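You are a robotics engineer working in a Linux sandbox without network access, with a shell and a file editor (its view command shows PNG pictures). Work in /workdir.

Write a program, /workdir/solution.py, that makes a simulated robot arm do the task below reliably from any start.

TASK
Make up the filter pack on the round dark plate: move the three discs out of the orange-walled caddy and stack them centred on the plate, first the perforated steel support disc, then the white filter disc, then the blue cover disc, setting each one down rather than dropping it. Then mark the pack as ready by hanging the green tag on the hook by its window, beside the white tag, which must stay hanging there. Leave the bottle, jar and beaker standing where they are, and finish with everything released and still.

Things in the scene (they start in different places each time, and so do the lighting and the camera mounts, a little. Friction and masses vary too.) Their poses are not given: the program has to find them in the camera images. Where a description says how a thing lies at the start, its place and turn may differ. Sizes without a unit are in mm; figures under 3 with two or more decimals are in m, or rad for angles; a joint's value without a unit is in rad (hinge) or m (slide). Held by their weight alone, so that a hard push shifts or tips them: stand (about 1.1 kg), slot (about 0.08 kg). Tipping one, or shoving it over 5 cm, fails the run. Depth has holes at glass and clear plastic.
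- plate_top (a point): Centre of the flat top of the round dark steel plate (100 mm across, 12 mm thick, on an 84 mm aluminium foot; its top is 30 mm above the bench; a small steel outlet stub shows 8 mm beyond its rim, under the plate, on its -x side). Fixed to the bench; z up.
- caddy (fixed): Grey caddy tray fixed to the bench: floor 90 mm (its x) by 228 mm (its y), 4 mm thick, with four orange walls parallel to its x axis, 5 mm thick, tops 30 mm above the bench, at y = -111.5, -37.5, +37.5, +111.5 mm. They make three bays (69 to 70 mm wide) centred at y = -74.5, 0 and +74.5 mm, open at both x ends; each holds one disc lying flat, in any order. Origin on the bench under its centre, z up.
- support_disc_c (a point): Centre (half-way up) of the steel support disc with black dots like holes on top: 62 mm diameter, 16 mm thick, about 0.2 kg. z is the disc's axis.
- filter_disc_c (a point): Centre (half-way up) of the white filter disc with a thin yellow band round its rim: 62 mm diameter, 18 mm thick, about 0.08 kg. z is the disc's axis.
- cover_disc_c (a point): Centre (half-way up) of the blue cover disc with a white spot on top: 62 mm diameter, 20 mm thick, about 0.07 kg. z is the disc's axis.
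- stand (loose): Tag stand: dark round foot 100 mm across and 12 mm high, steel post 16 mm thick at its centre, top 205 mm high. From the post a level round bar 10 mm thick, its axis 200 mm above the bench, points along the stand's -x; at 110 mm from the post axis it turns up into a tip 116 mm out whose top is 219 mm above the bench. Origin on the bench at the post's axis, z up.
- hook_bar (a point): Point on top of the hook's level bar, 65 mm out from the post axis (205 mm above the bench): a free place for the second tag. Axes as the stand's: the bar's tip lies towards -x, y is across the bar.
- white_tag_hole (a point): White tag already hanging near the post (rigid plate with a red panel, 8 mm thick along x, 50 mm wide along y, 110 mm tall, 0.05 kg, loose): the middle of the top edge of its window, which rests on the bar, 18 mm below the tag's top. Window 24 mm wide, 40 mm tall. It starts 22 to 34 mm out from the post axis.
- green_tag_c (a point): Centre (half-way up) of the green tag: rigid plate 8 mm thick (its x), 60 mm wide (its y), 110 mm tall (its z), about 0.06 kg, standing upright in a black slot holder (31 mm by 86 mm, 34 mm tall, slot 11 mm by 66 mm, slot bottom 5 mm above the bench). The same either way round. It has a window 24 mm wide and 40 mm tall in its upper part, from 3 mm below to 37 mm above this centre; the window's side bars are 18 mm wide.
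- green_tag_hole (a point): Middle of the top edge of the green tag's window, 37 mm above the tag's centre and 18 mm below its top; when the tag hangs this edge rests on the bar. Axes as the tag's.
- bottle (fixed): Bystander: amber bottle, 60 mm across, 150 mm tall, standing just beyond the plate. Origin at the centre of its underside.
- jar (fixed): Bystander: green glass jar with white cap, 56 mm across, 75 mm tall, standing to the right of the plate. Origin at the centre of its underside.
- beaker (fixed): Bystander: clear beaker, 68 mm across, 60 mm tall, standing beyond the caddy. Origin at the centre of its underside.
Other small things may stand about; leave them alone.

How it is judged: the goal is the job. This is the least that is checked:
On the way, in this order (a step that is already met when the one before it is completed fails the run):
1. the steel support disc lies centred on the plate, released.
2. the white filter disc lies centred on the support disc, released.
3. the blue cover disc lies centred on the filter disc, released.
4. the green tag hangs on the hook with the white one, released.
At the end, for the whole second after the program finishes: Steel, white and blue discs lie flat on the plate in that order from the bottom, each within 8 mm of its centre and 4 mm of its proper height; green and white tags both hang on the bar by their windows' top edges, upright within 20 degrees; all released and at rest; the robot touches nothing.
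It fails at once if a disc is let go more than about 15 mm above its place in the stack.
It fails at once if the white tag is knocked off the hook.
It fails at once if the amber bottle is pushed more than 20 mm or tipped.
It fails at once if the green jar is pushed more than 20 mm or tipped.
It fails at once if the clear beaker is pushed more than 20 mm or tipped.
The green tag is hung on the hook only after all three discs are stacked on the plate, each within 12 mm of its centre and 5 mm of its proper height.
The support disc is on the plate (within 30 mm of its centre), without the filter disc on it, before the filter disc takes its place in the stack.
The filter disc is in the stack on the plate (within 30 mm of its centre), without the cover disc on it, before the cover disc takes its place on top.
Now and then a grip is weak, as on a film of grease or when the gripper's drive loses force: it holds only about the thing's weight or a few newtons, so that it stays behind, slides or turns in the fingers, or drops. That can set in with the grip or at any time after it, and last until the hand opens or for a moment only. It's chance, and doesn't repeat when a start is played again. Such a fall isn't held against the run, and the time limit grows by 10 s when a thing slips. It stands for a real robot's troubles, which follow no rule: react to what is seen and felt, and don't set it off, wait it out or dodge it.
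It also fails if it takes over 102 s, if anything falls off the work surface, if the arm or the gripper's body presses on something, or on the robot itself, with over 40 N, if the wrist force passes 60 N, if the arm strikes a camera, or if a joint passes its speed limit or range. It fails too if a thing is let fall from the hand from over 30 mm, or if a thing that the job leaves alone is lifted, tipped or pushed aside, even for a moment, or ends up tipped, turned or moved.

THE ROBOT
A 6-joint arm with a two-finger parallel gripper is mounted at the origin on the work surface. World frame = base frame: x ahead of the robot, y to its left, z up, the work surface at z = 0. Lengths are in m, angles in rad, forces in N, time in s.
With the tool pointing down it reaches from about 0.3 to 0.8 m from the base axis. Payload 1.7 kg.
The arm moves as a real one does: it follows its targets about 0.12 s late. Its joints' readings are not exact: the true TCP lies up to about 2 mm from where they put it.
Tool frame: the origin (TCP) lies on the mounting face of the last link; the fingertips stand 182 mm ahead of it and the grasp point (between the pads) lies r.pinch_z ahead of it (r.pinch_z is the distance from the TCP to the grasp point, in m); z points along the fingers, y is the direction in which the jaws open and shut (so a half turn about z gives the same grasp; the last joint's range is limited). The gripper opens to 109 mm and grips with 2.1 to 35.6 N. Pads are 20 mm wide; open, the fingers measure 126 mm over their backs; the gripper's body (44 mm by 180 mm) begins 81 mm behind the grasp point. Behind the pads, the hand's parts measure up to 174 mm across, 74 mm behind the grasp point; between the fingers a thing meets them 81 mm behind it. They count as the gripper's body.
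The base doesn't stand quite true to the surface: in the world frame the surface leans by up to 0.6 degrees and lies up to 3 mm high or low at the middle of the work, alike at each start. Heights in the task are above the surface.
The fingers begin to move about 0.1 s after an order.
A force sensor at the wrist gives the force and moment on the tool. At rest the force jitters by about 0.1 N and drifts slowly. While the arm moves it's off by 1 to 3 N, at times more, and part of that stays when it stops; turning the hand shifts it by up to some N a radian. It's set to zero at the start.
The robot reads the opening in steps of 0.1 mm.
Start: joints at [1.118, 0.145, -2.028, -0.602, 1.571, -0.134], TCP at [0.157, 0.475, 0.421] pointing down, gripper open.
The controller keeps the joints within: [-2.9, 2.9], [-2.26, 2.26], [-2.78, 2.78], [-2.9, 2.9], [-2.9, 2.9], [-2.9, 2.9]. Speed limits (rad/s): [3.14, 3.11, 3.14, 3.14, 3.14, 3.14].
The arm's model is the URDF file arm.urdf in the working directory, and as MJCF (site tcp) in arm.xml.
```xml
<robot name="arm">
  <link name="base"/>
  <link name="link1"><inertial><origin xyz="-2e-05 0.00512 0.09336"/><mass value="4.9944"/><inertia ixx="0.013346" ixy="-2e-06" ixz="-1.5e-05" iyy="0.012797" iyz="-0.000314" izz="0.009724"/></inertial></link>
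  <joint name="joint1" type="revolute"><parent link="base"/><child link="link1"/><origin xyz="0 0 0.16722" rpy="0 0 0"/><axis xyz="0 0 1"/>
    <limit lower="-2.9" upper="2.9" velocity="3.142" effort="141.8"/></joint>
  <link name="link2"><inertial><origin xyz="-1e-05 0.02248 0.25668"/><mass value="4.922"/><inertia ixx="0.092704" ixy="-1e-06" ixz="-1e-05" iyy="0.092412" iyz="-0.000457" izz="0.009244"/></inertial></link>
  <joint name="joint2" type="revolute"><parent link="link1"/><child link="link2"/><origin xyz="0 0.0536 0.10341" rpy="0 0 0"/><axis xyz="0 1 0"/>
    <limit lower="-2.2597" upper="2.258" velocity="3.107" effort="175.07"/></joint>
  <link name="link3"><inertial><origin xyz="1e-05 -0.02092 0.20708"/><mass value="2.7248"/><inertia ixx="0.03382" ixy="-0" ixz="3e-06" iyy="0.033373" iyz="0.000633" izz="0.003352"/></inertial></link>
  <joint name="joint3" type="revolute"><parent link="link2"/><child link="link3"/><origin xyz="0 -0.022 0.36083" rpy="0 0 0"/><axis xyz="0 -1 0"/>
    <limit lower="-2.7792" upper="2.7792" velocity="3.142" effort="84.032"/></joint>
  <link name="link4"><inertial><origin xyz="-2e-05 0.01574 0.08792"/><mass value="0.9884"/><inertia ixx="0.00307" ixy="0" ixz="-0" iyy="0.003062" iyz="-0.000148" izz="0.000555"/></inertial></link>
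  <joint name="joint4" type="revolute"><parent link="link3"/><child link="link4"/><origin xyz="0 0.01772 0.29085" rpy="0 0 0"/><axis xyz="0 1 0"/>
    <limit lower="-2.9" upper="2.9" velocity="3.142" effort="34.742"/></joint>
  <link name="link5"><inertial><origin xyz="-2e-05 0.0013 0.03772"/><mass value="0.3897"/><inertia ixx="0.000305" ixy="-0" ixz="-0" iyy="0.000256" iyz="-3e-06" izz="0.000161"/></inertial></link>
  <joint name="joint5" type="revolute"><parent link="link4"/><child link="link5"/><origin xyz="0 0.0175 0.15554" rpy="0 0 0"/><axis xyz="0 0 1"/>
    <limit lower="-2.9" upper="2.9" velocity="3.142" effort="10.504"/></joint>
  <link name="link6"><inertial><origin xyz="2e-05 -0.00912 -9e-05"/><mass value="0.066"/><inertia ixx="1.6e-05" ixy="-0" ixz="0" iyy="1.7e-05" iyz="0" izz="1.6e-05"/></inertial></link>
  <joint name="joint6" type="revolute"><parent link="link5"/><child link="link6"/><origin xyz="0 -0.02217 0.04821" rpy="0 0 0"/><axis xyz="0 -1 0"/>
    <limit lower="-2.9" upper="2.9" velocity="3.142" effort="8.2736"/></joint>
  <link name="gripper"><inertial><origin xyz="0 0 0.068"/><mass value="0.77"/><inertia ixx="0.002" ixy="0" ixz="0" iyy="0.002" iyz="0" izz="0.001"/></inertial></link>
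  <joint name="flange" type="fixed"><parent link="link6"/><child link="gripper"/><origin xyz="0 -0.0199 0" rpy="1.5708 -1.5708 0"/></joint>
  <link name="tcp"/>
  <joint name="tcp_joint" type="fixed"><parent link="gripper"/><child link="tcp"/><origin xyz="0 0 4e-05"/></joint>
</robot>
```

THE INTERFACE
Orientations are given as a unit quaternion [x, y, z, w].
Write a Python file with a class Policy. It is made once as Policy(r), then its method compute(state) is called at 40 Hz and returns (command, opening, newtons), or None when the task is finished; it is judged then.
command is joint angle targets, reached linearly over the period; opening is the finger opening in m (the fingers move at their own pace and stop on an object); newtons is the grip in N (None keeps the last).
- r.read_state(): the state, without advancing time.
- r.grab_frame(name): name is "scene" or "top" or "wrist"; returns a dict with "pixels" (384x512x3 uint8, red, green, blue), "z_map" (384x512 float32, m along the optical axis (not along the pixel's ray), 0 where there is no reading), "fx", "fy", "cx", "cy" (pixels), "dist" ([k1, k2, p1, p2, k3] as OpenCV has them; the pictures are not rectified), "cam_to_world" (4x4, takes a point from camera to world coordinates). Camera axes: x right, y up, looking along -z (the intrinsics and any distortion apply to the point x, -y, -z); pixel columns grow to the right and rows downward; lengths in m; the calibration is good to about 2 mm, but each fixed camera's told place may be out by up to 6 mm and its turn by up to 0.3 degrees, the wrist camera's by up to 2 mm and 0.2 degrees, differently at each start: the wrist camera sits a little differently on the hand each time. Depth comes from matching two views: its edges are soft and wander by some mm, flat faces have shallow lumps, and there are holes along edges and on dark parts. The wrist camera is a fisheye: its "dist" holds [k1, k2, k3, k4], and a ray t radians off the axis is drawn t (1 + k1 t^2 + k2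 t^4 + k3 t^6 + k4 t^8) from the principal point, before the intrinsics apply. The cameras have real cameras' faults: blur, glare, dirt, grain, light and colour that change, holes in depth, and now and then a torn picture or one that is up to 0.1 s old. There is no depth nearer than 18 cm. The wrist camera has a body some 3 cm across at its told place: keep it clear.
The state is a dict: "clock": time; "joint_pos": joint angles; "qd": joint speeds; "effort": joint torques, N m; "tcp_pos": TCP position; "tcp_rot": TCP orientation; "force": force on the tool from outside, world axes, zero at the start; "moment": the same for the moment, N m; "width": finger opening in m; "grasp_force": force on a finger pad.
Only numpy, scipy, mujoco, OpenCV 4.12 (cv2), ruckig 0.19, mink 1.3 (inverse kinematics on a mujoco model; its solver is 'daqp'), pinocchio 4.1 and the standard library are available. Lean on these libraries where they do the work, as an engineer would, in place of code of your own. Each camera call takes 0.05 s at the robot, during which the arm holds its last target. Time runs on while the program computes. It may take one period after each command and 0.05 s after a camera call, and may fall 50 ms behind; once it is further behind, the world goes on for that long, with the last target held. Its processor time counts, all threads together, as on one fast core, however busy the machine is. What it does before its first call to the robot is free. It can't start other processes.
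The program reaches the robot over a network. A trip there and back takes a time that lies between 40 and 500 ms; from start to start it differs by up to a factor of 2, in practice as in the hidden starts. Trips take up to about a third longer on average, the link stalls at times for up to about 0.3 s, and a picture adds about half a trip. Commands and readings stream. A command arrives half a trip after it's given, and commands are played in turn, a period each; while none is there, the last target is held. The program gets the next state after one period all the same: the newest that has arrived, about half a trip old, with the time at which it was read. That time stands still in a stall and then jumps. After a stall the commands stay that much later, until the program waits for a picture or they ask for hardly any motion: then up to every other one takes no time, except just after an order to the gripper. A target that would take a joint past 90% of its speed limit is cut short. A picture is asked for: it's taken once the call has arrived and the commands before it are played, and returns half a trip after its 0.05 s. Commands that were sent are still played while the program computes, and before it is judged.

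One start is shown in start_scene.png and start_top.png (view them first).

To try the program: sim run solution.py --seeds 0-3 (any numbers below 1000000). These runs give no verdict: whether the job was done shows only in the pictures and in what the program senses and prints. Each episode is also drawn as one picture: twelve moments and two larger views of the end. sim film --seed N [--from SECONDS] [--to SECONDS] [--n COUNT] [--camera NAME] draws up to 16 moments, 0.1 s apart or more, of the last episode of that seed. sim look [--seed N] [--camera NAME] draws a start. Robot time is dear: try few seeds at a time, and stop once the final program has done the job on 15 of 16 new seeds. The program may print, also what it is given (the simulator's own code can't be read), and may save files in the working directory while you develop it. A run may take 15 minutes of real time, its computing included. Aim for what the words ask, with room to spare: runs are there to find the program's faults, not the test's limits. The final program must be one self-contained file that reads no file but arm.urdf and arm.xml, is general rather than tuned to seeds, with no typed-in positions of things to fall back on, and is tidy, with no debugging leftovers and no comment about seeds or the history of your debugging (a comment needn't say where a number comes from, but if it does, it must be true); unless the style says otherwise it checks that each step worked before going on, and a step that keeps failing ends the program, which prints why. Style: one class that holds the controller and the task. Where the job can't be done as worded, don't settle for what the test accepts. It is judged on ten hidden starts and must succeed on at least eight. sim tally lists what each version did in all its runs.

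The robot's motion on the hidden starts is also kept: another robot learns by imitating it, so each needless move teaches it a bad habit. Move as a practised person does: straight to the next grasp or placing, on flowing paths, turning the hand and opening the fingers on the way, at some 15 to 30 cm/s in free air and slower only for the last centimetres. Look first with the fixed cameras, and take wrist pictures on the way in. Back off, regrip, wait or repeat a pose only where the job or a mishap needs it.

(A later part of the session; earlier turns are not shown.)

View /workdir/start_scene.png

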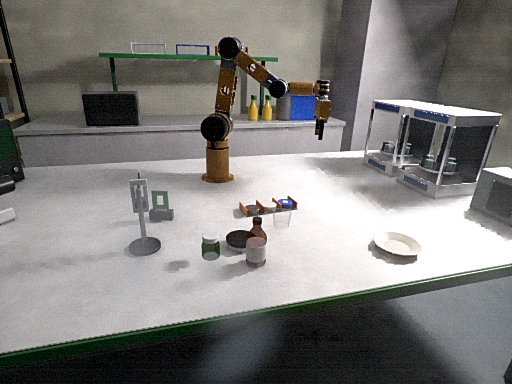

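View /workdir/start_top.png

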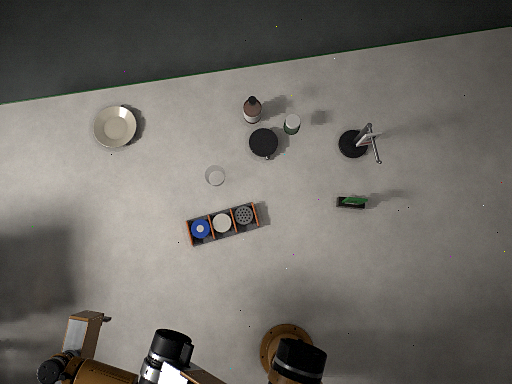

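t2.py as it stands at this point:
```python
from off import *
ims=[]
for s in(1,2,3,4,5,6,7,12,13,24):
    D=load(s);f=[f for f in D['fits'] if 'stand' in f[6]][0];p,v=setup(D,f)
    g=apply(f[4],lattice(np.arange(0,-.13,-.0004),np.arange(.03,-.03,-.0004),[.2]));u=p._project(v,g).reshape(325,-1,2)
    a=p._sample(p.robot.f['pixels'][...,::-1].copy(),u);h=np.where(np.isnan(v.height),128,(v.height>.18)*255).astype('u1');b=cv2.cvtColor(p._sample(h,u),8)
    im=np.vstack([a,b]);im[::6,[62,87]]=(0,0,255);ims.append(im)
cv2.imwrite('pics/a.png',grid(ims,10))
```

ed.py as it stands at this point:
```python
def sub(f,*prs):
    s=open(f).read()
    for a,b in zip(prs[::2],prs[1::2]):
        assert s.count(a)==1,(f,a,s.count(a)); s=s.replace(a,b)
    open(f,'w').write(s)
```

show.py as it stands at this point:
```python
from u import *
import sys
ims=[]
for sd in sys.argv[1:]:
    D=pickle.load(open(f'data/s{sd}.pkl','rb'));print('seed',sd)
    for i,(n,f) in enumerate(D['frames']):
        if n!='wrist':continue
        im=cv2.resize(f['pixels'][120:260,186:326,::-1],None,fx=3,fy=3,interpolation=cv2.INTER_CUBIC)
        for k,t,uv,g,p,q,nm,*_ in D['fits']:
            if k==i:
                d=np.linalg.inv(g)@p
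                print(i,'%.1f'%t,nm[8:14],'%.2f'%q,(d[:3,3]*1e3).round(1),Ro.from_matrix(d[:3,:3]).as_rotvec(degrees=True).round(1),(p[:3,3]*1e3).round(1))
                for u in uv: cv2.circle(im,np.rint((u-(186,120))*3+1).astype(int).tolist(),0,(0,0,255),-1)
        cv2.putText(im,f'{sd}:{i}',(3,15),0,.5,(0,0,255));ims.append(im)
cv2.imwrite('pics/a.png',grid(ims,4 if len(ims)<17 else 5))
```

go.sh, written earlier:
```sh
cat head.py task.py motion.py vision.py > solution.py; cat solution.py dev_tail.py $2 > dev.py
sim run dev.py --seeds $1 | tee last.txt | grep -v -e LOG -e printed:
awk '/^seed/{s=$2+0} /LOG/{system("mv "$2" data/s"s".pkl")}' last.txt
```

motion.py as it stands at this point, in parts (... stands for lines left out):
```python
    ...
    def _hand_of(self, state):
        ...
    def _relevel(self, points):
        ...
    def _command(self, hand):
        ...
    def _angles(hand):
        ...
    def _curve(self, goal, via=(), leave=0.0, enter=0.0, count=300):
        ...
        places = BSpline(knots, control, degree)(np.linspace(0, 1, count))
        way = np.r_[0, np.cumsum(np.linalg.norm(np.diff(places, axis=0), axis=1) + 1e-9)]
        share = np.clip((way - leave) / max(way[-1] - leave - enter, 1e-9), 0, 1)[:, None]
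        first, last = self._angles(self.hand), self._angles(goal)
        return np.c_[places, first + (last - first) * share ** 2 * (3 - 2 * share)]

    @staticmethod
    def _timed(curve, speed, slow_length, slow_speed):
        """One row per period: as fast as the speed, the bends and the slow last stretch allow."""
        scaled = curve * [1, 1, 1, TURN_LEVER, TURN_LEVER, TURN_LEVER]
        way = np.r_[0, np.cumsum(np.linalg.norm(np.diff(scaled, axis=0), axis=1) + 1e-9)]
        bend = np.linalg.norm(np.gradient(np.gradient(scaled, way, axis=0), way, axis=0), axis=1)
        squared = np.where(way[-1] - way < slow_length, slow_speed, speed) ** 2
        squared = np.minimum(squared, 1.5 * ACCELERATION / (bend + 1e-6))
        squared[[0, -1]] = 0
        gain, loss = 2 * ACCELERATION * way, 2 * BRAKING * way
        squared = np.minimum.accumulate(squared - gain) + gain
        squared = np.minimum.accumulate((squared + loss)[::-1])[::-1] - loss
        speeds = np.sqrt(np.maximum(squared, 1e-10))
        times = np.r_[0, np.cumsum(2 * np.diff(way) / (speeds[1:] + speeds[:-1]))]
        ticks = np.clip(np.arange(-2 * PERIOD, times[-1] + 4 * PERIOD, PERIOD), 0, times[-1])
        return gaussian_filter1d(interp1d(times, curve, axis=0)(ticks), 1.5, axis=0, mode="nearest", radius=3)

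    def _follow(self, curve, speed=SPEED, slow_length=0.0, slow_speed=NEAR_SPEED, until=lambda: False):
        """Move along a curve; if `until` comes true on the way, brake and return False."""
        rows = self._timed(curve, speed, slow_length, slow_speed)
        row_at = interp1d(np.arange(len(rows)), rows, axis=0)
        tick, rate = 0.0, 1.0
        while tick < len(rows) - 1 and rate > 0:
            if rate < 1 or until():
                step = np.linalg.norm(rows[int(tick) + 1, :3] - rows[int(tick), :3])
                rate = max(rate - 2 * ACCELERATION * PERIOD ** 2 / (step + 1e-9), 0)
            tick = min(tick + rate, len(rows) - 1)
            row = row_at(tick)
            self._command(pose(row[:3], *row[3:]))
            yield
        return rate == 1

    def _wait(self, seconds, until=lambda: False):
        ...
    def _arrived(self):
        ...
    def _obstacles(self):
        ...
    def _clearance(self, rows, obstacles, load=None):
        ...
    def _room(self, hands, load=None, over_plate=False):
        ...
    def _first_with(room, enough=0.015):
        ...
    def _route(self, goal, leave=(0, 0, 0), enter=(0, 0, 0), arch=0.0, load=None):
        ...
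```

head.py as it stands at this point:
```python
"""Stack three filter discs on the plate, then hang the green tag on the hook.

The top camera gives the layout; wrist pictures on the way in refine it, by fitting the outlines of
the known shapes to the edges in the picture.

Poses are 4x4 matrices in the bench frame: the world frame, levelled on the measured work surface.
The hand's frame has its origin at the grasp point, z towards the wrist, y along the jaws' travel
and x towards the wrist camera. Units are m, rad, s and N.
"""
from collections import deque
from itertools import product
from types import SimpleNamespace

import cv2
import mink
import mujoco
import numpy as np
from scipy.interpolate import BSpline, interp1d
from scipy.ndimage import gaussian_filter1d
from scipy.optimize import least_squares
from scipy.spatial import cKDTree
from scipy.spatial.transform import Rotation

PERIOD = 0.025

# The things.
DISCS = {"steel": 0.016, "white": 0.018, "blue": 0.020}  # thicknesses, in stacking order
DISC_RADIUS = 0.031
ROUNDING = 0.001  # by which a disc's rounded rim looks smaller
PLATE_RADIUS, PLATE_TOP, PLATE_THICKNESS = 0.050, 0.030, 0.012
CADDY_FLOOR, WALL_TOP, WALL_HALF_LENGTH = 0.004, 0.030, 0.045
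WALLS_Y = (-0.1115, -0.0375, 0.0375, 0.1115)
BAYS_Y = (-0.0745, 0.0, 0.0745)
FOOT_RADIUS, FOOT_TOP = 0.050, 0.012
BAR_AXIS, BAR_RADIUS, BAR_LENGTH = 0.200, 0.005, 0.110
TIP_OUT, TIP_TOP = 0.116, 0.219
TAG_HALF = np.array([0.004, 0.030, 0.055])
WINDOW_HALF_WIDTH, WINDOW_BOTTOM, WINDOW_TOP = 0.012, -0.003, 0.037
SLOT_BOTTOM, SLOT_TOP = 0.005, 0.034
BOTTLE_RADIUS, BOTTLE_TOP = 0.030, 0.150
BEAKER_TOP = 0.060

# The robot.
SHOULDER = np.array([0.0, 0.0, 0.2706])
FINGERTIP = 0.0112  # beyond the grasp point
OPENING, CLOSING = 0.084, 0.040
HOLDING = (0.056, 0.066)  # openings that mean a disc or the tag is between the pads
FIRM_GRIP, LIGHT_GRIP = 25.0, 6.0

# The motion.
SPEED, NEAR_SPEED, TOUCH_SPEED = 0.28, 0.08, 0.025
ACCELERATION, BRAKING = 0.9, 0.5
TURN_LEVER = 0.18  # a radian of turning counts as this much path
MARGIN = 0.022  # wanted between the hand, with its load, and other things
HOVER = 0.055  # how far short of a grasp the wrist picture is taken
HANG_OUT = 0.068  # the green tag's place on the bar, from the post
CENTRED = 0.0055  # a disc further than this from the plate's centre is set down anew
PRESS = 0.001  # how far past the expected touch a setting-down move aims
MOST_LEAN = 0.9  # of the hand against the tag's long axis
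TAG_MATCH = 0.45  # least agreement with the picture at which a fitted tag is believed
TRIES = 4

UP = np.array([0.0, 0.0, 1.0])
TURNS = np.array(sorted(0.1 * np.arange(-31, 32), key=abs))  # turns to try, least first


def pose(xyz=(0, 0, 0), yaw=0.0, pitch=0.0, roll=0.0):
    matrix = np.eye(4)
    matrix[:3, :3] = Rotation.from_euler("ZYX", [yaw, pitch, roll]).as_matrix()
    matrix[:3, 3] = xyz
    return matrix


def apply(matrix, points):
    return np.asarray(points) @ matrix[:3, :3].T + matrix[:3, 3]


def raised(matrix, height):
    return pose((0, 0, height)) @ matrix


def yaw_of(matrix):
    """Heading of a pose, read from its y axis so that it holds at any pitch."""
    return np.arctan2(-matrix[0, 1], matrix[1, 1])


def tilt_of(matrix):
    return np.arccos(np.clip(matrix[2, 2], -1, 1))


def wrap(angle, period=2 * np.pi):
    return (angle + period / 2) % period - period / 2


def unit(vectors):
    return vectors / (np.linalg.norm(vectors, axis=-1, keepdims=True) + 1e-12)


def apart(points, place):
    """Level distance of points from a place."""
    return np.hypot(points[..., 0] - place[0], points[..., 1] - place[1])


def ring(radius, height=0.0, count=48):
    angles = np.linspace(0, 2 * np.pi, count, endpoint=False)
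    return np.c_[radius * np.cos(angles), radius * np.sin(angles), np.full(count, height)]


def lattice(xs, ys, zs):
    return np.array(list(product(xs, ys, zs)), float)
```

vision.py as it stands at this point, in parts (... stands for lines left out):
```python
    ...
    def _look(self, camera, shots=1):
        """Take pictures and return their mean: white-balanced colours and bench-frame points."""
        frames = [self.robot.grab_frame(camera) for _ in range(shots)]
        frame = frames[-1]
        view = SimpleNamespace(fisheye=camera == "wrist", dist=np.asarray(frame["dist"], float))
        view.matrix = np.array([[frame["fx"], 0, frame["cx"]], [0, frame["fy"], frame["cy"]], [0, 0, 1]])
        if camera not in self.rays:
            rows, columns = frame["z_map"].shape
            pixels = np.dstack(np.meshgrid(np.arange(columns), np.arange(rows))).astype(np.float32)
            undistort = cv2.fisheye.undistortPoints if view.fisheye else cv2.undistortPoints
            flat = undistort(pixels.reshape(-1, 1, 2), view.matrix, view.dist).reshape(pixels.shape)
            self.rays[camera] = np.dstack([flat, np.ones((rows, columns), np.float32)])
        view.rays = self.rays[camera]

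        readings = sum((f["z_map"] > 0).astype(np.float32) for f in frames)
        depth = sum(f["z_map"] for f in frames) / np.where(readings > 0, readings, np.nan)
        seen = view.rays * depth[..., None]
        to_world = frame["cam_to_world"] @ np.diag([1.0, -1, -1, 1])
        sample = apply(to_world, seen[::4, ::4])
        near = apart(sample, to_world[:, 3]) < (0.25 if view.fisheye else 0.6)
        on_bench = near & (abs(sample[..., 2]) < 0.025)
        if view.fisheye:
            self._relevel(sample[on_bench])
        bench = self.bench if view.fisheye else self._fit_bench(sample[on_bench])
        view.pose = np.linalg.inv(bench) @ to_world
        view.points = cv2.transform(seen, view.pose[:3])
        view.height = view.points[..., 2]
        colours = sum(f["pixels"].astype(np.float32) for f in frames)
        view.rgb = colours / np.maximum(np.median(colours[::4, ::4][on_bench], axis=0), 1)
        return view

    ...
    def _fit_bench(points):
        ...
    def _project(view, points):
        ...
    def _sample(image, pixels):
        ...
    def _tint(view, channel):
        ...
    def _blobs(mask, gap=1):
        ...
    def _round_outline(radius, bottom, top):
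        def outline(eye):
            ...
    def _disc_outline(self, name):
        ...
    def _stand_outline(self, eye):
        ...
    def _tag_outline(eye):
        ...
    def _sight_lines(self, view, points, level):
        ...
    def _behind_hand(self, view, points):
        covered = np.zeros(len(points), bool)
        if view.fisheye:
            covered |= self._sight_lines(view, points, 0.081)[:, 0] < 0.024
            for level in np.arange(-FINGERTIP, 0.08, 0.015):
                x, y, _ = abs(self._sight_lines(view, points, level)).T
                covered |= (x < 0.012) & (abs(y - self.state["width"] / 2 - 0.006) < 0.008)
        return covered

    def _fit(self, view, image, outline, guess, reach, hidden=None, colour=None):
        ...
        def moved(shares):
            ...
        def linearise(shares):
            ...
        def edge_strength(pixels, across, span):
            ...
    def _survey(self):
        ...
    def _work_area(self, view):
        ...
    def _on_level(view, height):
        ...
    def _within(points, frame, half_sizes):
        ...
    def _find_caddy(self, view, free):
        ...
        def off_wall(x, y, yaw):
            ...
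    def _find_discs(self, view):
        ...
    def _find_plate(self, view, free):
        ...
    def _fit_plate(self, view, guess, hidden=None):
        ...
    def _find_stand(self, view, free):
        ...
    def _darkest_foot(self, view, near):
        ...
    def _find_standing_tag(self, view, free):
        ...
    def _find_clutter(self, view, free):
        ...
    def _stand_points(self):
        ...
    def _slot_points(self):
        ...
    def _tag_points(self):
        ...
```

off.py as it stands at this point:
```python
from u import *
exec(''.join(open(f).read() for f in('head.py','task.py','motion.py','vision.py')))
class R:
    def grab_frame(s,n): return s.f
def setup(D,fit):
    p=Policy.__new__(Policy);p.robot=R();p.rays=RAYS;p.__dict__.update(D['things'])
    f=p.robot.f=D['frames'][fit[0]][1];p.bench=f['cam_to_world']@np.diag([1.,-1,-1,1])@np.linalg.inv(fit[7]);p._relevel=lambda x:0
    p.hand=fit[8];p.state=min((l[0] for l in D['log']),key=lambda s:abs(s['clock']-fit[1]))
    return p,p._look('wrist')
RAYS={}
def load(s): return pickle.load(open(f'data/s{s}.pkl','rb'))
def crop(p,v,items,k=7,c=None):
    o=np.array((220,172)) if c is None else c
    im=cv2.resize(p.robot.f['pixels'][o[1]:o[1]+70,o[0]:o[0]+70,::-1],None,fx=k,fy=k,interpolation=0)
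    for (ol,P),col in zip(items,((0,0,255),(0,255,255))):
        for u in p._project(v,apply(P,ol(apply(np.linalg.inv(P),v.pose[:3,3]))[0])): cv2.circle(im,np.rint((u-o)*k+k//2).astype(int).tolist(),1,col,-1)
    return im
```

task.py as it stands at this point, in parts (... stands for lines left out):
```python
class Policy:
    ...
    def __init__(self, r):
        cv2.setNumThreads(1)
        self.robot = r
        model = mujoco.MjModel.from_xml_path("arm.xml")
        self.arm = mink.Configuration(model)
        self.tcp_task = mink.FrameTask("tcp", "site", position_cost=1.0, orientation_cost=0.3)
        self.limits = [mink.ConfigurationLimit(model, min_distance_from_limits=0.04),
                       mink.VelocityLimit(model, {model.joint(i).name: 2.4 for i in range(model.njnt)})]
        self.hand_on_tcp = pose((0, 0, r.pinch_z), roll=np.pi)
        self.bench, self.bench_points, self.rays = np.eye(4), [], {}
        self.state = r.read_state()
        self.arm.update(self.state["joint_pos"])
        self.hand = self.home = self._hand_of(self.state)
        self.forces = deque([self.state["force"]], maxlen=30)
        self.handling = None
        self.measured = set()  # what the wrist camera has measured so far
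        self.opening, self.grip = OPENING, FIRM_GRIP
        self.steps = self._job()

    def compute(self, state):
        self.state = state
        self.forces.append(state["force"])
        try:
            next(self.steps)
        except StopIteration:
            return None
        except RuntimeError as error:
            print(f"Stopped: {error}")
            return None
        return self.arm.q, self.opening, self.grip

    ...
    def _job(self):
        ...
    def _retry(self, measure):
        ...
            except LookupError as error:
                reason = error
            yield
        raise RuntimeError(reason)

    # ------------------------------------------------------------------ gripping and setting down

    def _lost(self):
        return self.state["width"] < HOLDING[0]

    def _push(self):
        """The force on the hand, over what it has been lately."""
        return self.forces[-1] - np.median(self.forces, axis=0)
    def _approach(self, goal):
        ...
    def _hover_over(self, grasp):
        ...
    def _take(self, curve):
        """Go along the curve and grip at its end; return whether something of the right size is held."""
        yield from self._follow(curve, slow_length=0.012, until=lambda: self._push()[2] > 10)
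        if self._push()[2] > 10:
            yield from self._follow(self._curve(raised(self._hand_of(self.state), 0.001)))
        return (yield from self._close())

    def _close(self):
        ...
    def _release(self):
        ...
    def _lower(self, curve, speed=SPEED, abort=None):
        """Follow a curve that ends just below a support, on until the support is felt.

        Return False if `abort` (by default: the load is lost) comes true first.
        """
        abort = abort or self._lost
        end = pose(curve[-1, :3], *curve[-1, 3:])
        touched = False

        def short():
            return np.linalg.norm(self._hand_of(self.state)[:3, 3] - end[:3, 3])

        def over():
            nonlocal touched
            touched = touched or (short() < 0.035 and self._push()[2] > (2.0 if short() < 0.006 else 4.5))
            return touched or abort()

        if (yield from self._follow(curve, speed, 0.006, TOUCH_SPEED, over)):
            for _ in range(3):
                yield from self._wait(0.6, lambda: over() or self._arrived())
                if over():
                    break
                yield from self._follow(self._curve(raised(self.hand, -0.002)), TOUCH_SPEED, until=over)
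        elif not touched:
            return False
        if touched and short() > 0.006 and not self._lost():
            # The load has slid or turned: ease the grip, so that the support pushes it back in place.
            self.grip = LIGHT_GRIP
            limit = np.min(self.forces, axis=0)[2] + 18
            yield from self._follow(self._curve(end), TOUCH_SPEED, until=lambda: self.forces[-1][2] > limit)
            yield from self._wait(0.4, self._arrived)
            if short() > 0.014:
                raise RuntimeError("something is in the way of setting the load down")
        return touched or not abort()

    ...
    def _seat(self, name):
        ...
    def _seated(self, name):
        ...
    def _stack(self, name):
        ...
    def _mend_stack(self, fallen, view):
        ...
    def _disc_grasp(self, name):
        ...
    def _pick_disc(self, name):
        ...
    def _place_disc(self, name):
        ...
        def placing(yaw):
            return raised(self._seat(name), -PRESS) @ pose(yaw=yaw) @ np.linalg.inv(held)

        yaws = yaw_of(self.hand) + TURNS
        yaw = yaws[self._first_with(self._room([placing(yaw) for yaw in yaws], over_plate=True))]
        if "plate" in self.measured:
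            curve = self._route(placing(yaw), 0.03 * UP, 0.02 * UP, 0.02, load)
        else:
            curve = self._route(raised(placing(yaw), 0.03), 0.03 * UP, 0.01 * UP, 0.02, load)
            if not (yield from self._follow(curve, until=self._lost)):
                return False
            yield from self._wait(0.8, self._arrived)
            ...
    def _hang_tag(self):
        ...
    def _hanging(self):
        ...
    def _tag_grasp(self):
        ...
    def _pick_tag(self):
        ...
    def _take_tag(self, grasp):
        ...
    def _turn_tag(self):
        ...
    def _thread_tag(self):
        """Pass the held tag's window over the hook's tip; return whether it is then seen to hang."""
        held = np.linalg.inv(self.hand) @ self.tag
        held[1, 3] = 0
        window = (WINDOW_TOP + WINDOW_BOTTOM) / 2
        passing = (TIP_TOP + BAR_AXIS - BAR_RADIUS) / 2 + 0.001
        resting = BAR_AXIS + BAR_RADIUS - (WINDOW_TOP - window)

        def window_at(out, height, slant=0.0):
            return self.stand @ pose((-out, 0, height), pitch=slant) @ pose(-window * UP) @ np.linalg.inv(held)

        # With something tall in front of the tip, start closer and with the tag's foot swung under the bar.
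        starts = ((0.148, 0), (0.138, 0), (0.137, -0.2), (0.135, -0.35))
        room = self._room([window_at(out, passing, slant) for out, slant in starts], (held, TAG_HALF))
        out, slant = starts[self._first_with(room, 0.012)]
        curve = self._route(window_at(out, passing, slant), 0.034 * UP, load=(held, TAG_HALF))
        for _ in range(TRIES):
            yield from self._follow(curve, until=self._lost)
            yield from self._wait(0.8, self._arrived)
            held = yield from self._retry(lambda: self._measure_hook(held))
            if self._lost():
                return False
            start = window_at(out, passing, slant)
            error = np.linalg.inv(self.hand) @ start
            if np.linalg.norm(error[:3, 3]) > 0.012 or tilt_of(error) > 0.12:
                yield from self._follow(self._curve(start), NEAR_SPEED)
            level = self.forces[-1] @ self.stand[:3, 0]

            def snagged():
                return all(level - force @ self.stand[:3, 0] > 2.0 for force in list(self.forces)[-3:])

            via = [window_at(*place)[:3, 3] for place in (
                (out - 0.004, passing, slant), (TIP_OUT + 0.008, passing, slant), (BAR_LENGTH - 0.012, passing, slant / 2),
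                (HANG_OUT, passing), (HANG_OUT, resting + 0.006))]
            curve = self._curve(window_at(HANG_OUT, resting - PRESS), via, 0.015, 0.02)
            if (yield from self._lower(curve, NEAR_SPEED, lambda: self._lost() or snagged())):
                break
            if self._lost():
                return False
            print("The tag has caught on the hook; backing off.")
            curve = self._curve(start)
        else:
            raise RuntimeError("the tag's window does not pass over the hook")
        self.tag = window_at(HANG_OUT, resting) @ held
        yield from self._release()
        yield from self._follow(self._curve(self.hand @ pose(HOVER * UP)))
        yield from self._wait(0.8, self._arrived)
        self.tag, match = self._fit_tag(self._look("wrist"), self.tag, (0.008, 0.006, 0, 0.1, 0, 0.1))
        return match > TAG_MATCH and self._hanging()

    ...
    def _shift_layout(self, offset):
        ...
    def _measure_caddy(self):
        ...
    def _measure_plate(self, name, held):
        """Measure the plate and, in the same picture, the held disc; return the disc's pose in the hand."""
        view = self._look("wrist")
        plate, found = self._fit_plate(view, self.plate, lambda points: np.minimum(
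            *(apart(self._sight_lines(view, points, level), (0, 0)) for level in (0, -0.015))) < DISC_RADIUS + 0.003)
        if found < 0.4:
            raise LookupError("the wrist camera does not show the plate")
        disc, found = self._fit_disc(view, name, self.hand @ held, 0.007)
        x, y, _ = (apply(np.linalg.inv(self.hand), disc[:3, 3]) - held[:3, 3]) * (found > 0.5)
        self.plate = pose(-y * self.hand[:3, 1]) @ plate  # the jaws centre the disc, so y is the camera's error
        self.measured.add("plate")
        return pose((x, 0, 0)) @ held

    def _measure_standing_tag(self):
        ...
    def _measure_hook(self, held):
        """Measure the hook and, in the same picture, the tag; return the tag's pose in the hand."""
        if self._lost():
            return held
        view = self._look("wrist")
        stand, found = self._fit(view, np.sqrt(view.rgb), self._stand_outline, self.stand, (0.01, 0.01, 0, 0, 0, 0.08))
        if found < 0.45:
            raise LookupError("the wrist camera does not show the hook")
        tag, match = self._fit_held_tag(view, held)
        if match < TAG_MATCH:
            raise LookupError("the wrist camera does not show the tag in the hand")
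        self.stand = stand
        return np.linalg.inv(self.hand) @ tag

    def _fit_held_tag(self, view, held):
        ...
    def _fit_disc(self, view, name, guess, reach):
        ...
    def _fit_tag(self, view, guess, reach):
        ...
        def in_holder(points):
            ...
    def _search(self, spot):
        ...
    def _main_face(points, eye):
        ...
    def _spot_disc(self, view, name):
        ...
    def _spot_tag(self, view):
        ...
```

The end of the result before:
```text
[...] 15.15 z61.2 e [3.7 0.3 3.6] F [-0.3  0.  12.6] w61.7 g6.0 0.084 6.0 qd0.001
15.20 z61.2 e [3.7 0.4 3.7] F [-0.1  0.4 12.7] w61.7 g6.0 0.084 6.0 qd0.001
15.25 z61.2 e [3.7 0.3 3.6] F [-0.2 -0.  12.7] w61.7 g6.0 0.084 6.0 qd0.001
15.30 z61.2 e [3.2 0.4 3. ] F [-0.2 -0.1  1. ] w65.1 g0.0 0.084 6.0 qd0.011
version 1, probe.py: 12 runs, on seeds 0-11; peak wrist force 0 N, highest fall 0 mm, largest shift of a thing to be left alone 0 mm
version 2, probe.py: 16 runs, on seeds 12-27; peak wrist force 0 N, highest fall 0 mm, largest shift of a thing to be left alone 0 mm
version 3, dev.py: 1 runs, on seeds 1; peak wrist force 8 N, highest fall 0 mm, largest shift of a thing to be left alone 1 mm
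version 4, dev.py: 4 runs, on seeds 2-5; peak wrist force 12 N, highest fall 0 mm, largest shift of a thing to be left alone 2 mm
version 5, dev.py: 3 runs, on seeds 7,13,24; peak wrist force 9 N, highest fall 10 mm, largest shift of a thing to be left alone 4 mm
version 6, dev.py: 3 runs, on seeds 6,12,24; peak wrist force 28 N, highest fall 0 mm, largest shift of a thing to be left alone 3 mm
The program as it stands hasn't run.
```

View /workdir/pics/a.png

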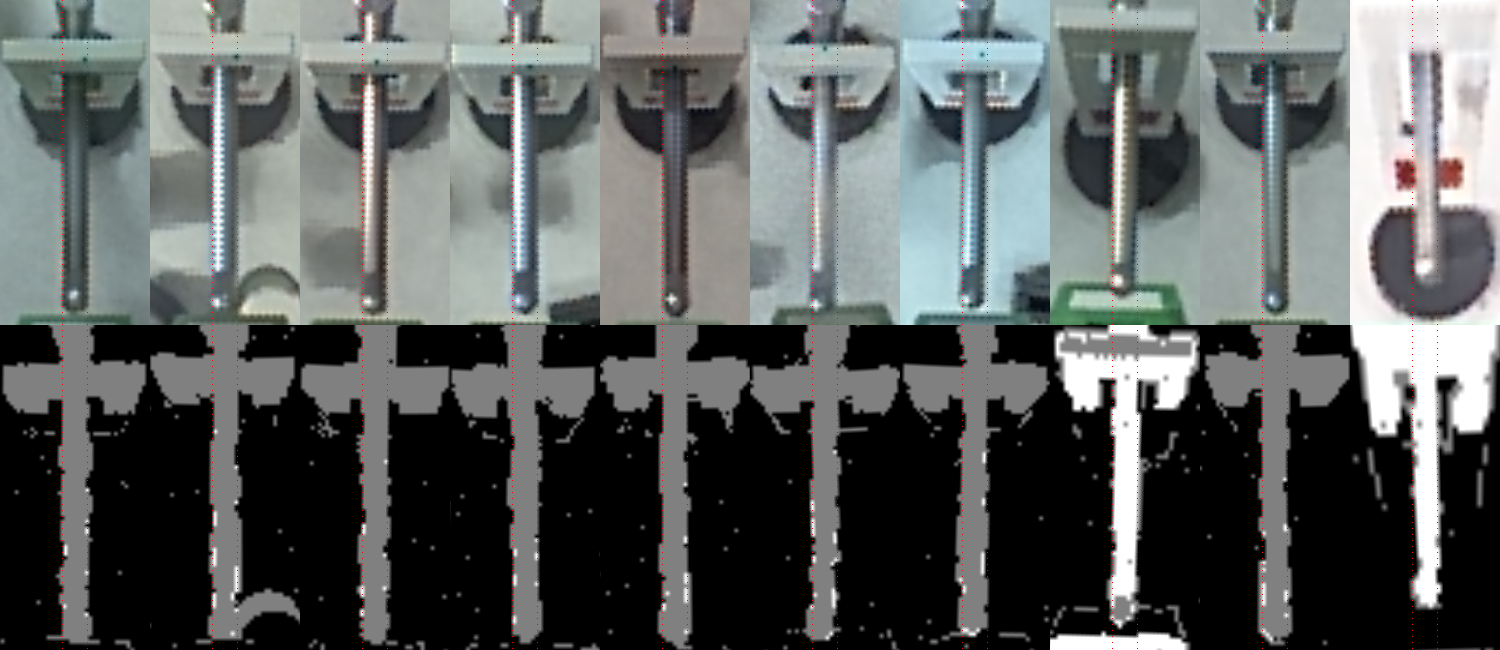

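```bash
cd /workdir; cat > t2.py <<'E'
from off import *
from scipy.ndimage import median_filter
for s in(1,2,3,4,5,6,7,12,13,24):
    D=load(s);L=D['log'];F=np.array([l[0]['force'] for l in L]);M=np.array([l[0]['moment'] for l in L]);t=np.array([l[0]['clock'] for l in L])
    ev=t[1:][np.diff([l[3] for l in L])!=0];far=np.array([not((x-ev>-.5)&(x-ev<.35)).any() for x in t])
    d=np.linalg.norm((M-median_filter(M,(21,1)))[:,:2],axis=1)*far;i=np.argsort(-d)[:4]
    print(s,[(round(t[k],1).item(),round(d[k],2).item(),F[k].round(1).tolist()) for k in i],ev.round(1))
ims=[]
for s in(6,12,24,7):
    D=load(s);fs={f[0]:f for f in D['fits']}
    for k in(7,8,9):
        p,v=setup(D,fs[k]);g=apply(p.slot,lattice(np.arange(.05,-.05,-.0005),np.arange(.07,-.07,-.0005),[.034]));u=p._project(v,g).reshape(200,-1,2)
        a=p._sample(p.robot.f['pixels'][...,::-1].copy(),u);cv2.rectangle(a,(54,69),(226,131),(0,0,255));ims.append(a)
    for k in(8,9):
        p,v=setup(D,fs[k]);g=apply(p.stand,lattice(np.arange(.03,-.07,-.0005),np.arange(.07,-.07,-.0005),[.223]));u=p._project(v,g).reshape(200,-1,2)
        a=p._sample(p.robot.f['pixels'][...,::-1].copy(),u);a[::20,::4]=(0,0,255);ims.append(a)
cv2.imwrite('pics/a.png',grid(ims,5))
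E
python t2.py
```

View /workdir/pics/a.png

```text
1 [(4.1, 0.28, [2.3, 0.2, 0.6]), (8.2, 0.27, [-1.9, 0.7, 4.2]), (4.1, 0.21, [-0.9, 0.4, 0.2]), (8.2, 0.16, [-1.5, 0.5, 3.4])] [ 3.7  8.9 12.6 17.7 21.1 25.7 31.2 35.9]
2 [(4.6, 0.39, [-1.2, 3.1, -0.5]), (18.9, 0.25, [-1.7, -0.5, 5.6]), (19.2, 0.24, [-0.6, -1.0, 0.5]), (18.9, 0.23, [-1.6, -0.6, 5.1])] [ 4.2  8.1 12.4 15.5 18.2 21.4 25.5 30.9]
3 [(4.2, 0.32, [1.1, -1.9, -0.7]), (17.9, 0.27, [-0.9, -0.6, 3.4]), (18.0, 0.26, [-1.1, -0.8, 3.3]), (18.0, 0.25, [-1.0, -0.5, 3.2])] [ 3.8  7.3 10.2 14.  17.4 20.3 23.2 25.5 30.1 35. ]
4 [(22.4, 0.21, [-0.5, -0.0, -0.3]), (4.2, 0.12, [0.8, 0.8, -1.6]), (5.1, 0.1, [0.2, 1.9, -2.5]), (5.2, 0.1, [-0.1, 2.7, -1.9])] [ 3.9  7.6  9.8 12.3 15.2 18.3 22.  26.8]
5 [(24.4, 0.23, [1.7, 1.3, 0.1]), (5.0, 0.22, [-1.1, -0.4, -3.5]), (4.4, 0.16, [-0.6, -0.1, 0.2]), (4.7, 0.14, [-0.1, 0.3, -3.3])] [ 4.   7.5 10.  12.8 15.5 18.5 24.1 29.5]
6 [(4.2, 0.48, [-2.5, 2.2, -0.4]), (25.6, 0.24, [-0.0, -2.1, -0.5]), (4.3, 0.14, [-0.4, 0.8, -1.2]), (17.2, 0.13, [-1.0, 1.8, -0.0])] [ 3.8  8.1 11.5 15.  17.9 21.1 25.2 29.3]
7 [(4.4, 0.92, [-3.4, -2.0, 2.5]), (13.1, 0.23, [-0.8, 1.6, -1.0]), (30.0, 0.14, [0.7, -0.2, -1.5]), (21.0, 0.13, [-1.0, -0.2, 0.0])] [ 4.   8.6 12.5 17.  20.5 24.2 29.2 33. ]
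12 [(11.5, 0.23, [0.5, 0.5, -0.6]), (4.3, 0.12, [-0.7, -0.2, 0.5]), (26.0, 0.11, [0.2, 0.5, -1.4]), (19.1, 0.09, [-0.4, 1.4, -0.1])] [ 3.9  7.9 11.2 14.5 17.9 21.5 25.1 30.1]
13 [(4.0, 0.59, [-2.5, 3.7, -1.1]), (16.5, 0.27, [-0.8, -0.1, 4.1]), (16.6, 0.25, [-1.0, -0.0, 3.7]), (16.5, 0.25, [-0.7, -0.4, 4.0])] [ 3.6  7.4 10.4 13.5 16.  18.7 23.4 27.7]
24 [(26.3, 0.41, [-0.1, -0.3, 2.9]), (26.3, 0.27, [-0.0, -0.2, 1.8]), (4.1, 0.24, [-1.2, 1.4, -0.5]), (26.0, 0.16, [0.4, -0.1, 0.5])] [ 3.7  7.9 10.9 14.  17.4 20.9 25.6 30.2]
```

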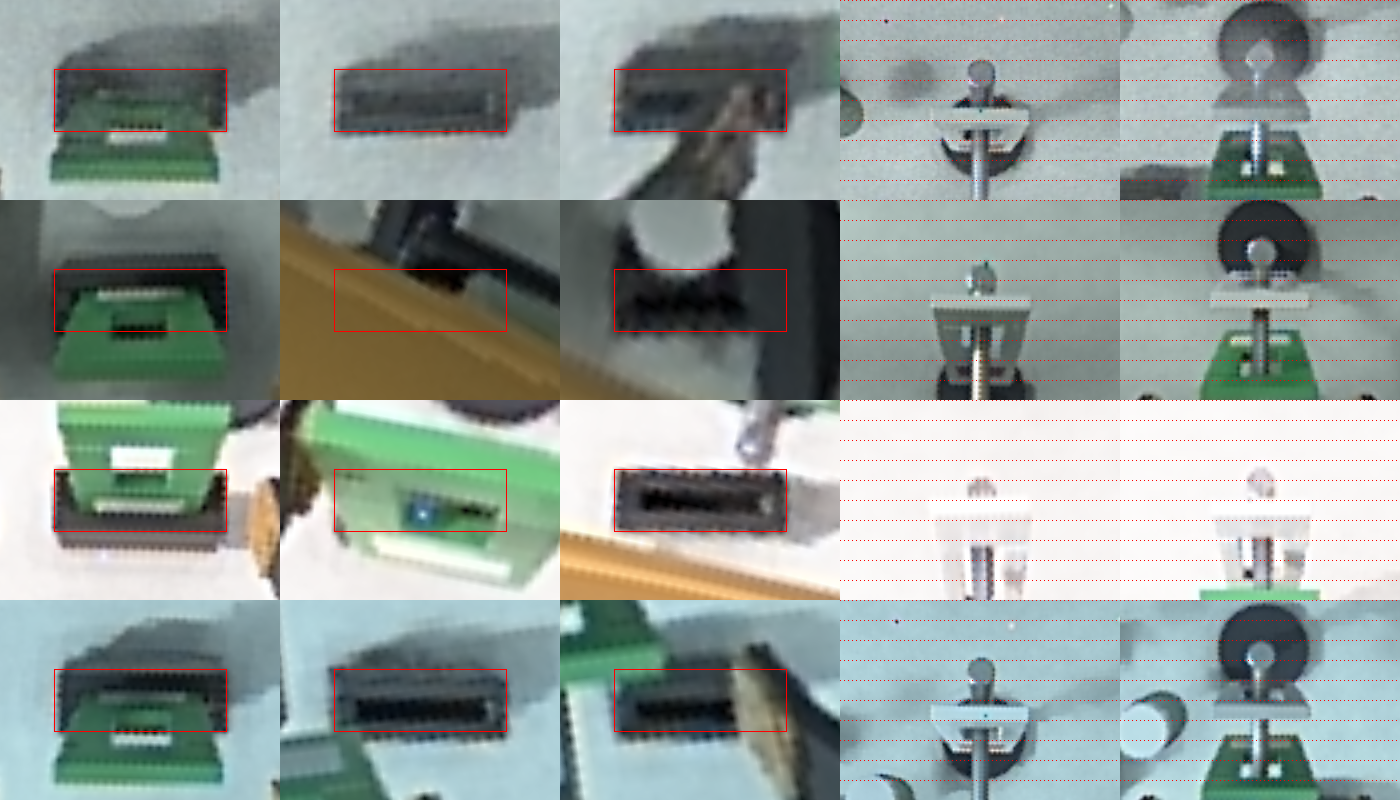

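```bash
cd /workdir; python - <<'E'
from ed import sub
s=open('motion.py').read()
a=s.index("    def _follow");b=s.index("    def _wait")
s=s[:a]+'''    def _follow(self, curve, speed=SPEED, slow_start=0.0, slow_end=(0.0, NEAR_SPEED), until=lambda: False):
        """Move along a curve; if `until` comes true on the way, brake and return False."""
        rows = self._timed(curve, speed, slow_start, slow_end)
        row_at = interp1d(np.arange(len(rows)), rows, axis=0)
        tick, rate, braking = 0.0, 1.0, False
        while tick < len(rows) - 1 and rate > 0:
            planned = np.linalg.norm(rows[int(tick) + 1, :3] - rows[int(tick), :3]) / PERIOD + 1e-9
            braking = braking or until()
            allowed = 0.0 if braking else planned
            if self.slipped and slow_end[0] and not braking:  # the load may hang lower than planned
                to_go = np.linalg.norm(rows[-1, :3] - self.hand[:3, 3])
                allowed = np.sqrt(slow_end[1] ** 2 + 2 * BRAKING * max(to_go - 0.02, 0))
            rate = np.clip(allowed / planned, max(rate - 2 * ACCELERATION * PERIOD / planned, 0), 1)
            tick = min(tick + rate, len(rows) - 1)
            row = row_at(tick)
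            self._command(pose(row[:3], *row[3:]))
            yield
        return not braking

'''+s[b:]
open('motion.py','w').write(s)
sub('motion.py',"def _timed(curve, speed, slow_length, slow_speed):","def _timed(curve, speed, slow_start, slow_end):",
'''as fast as the speed, the bends and the slow last stretch allow."""''','''as fast as the speed, the bends and the slow stretches allow.

        slow_start is a length, slow_end a length and a speed.
        """''',
"        squared = np.where(way[-1] - way < slow_length, slow_speed, speed) ** 2\n","        squared = np.select([way[-1] - way < slow_end[0], way < slow_start], [slow_end[1], LIFT_SPEED], speed) ** 2\n")
sub('head.py',"SPEED, NEAR_SPEED, TOUCH_SPEED = 0.28, 0.08, 0.025","SPEED, NEAR_SPEED, LIFT_SPEED, TOUCH_SPEED = 0.28, 0.08, 0.06, 0.022","25.0, 6.0","25.0, 3.0")
sub('vision.py',"        view.points = cv2","        if view.fisheye:\n            view.pose[:3, 3] -= self.side_error * self.hand[:3, 1]\n        view.points = cv2")
sub('off.py',"p.rays=RAYS;","p.rays=RAYS;p.side_error=0;")
sub('task.py',"slow_length=0.012","slow_end=(0.012, NEAR_SPEED)",
"self._follow(curve, speed, 0.006, TOUCH_SPEED, over)","self._follow(curve, speed, slow_end=(0.006, TOUCH_SPEED), until=over)",
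"        self.handling = None\n","""        self.handling = None
        self.firm_width, self.slipped = None, False
        self.side_error = 0.0  # of the wrist camera's told place, along the jaws
""",'''        self.forces.append(state["force"])
''','''        self.forces.append(state["force"])
        self._feel_grip()
''','''    def _lost(self):''','''    def _feel_grip(self):
        """Note whether the present grip is weak, or has given way at any time."""
        firm = self.state["grasp_force"] > 0.9 * FIRM_GRIP
        if self.opening == OPENING:
            self.firm_width, self.slipped = None, False
        elif self.firm_width is None:
            self.firm_width, self.slipped = self.state["width"] if firm else None, not firm
        elif not firm or abs(self.state["width"] - self.firm_width) > 0.00025:
            self.slipped = True

    def _lost(self):''',
"""            limit = np.min(self.forces, axis=0)[2] + 18
""","""            limit = np.min(self.forces, axis=0)[2] + 20
            yield from self._wait(0.4)
""",
"""        self.plate = pose(-y * self.hand[:3, 1]) @ plate  # the jaws centre the disc, so y is the camera's error
""","""        self.side_error = y  # the jaws centre the disc, so the camera must be out by this much
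        self.plate = pose(-y * self.hand[:3, 1]) @ plate
""",
"""            yield from self._follow(curve, until=self._lost)
            yield from self._wait(0.8, self._arrived)
""","""            yield from self._follow(curve, slow_start=SLOT_TOP - SLOT_BOTTOM, until=self._lost)
""","passing, slant), 0.034 * UP","passing, slant), 0.038 * UP",
"""        stand, found = self._fit(view, np.sqrt(view.rgb), self._stand_outline, self.stand, (0.01, 0.01, 0, 0, 0, 0.08))
""","""        close = cv2.blur(np.where(view.height < BAR_AXIS - 0.02, 0, 0.3).astype(np.float32), (3, 3))
        stand, found = self._fit(view, np.dstack([np.sqrt(view.rgb), close]), self._stand_outline, self.stand,
                                 (0.012, 0.012, 0, 0, 0, 0.08))
""")
s=open('task.py').read()
s=s.replace("        self.firm_width, self.slipped = None, False\n        self.side","        self.firm_width, self.slipped = None, False\n        self.side")
E
mk(){ cat > $1 <<E

_PLAN=$2
def _hook(s,st,out):
    if not hasattr(s,'inj'): s.inj=0;s.done=set();s.p0=None
    if s.opening==OPENING: s.p0=s.hand[:3,3].copy()
    n=s.handling
    if n in _PLAN and n not in s.done and s.opening==CLOSING:
        kind,v=_PLAN[n];goal=(s.plate[:3,3] if n!='tag' else apply(s.stand,(-.148,0,.227)));p=s.hand[:3,3]
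        if (kind=='from' and np.linalg.norm(p-s.p0)>v) or (kind=='to' and (apart(p,goal) if n!='tag' else np.linalg.norm(p-goal))<v): s.done.add(n);s.inj=8;print('inject',n,st['clock'])
    if s.inj: s.inj-=1;return out[0],.066,out[2]
    return out
Policy.hook=_hook
E
}
mk injA.py "{'steel':('from',.001),'white':('from',.05),'blue':('to',.07),'tag':('to',.02)}"
mk injB.py "{'steel':('to',.08),'white':('to',.13),'blue':('from',.07),'tag':('from',.003)}"
mk injC.py "{'steel':('to',.02),'white':('to',.03),'tag':('from',.04)}"
bash go.sh 8 injA.py; bash go.sh 9 injB.py; bash go.sh 10 injC.py; python show.py 8 9 10 >/dev/null
```

View /workdir/pics/a.png

```text
seed 8: ran (43.23 s, 0.19 s of it while the program computed)
  peaks (forces smoothed over 0.04 s; joint_speed as a share of its limit): {'wrist_N': 16.45, 'joint_speed': 0.7}
    inject steel 4.4917
    The steel disc is not where it should be; looking for it.
    The steel disc is not where it should be; looking for it.
    The white disc is not where it should be; looking for it.
    inject white 21.8167
    The white disc is not where it should be; looking for it.
    inject blue 33.3167
    The blue disc is not where it should be; looking for it.
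    Stopped: the arm cannot follow the path
seed 8 drawn, picture: /workdir/pics/film_40_8.png
1 run
seed 9: ran (53.06 s, 0.17 s of it while the program computed)
  peaks (forces smoothed over 0.04 s; joint_speed as a share of its limit): {'wrist_N': 24.96, 'joint_speed': 0.47}
    inject steel 6.5333
    The steel disc is not where it should be; looking for it.
    inject white 19.3667
    The white disc is not where it should be; looking for it.
    inject blue 29.625
    The blue disc is not where it should be; looking for it.
    inject tag 45.325
    Done: the discs are stacked and the green tag hangs on the hook.
seed 9 drawn, picture: /workdir/pics/film_41_9.png
1 run
seed 10: ran (47.48 s, 0.25 s of it while the program computed)
  peaks (forces smoothed over 0.04 s; joint_speed as a share of its limit): {'wrist_N': 8.79, 'joint_speed': 0.33}
    inject steel 6.225
    The steel disc is not where it should be; looking for it.
    inject white 17.0667
    The white disc is not where it should be; looking for it.
    inject tag 34.525
    The green tag is not where it should be; looking for it.
    Done: the discs are stacked and the green tag hangs on the hook.
seed 10 drawn, picture: /workdir/pics/film_42_10.png
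1 run
```

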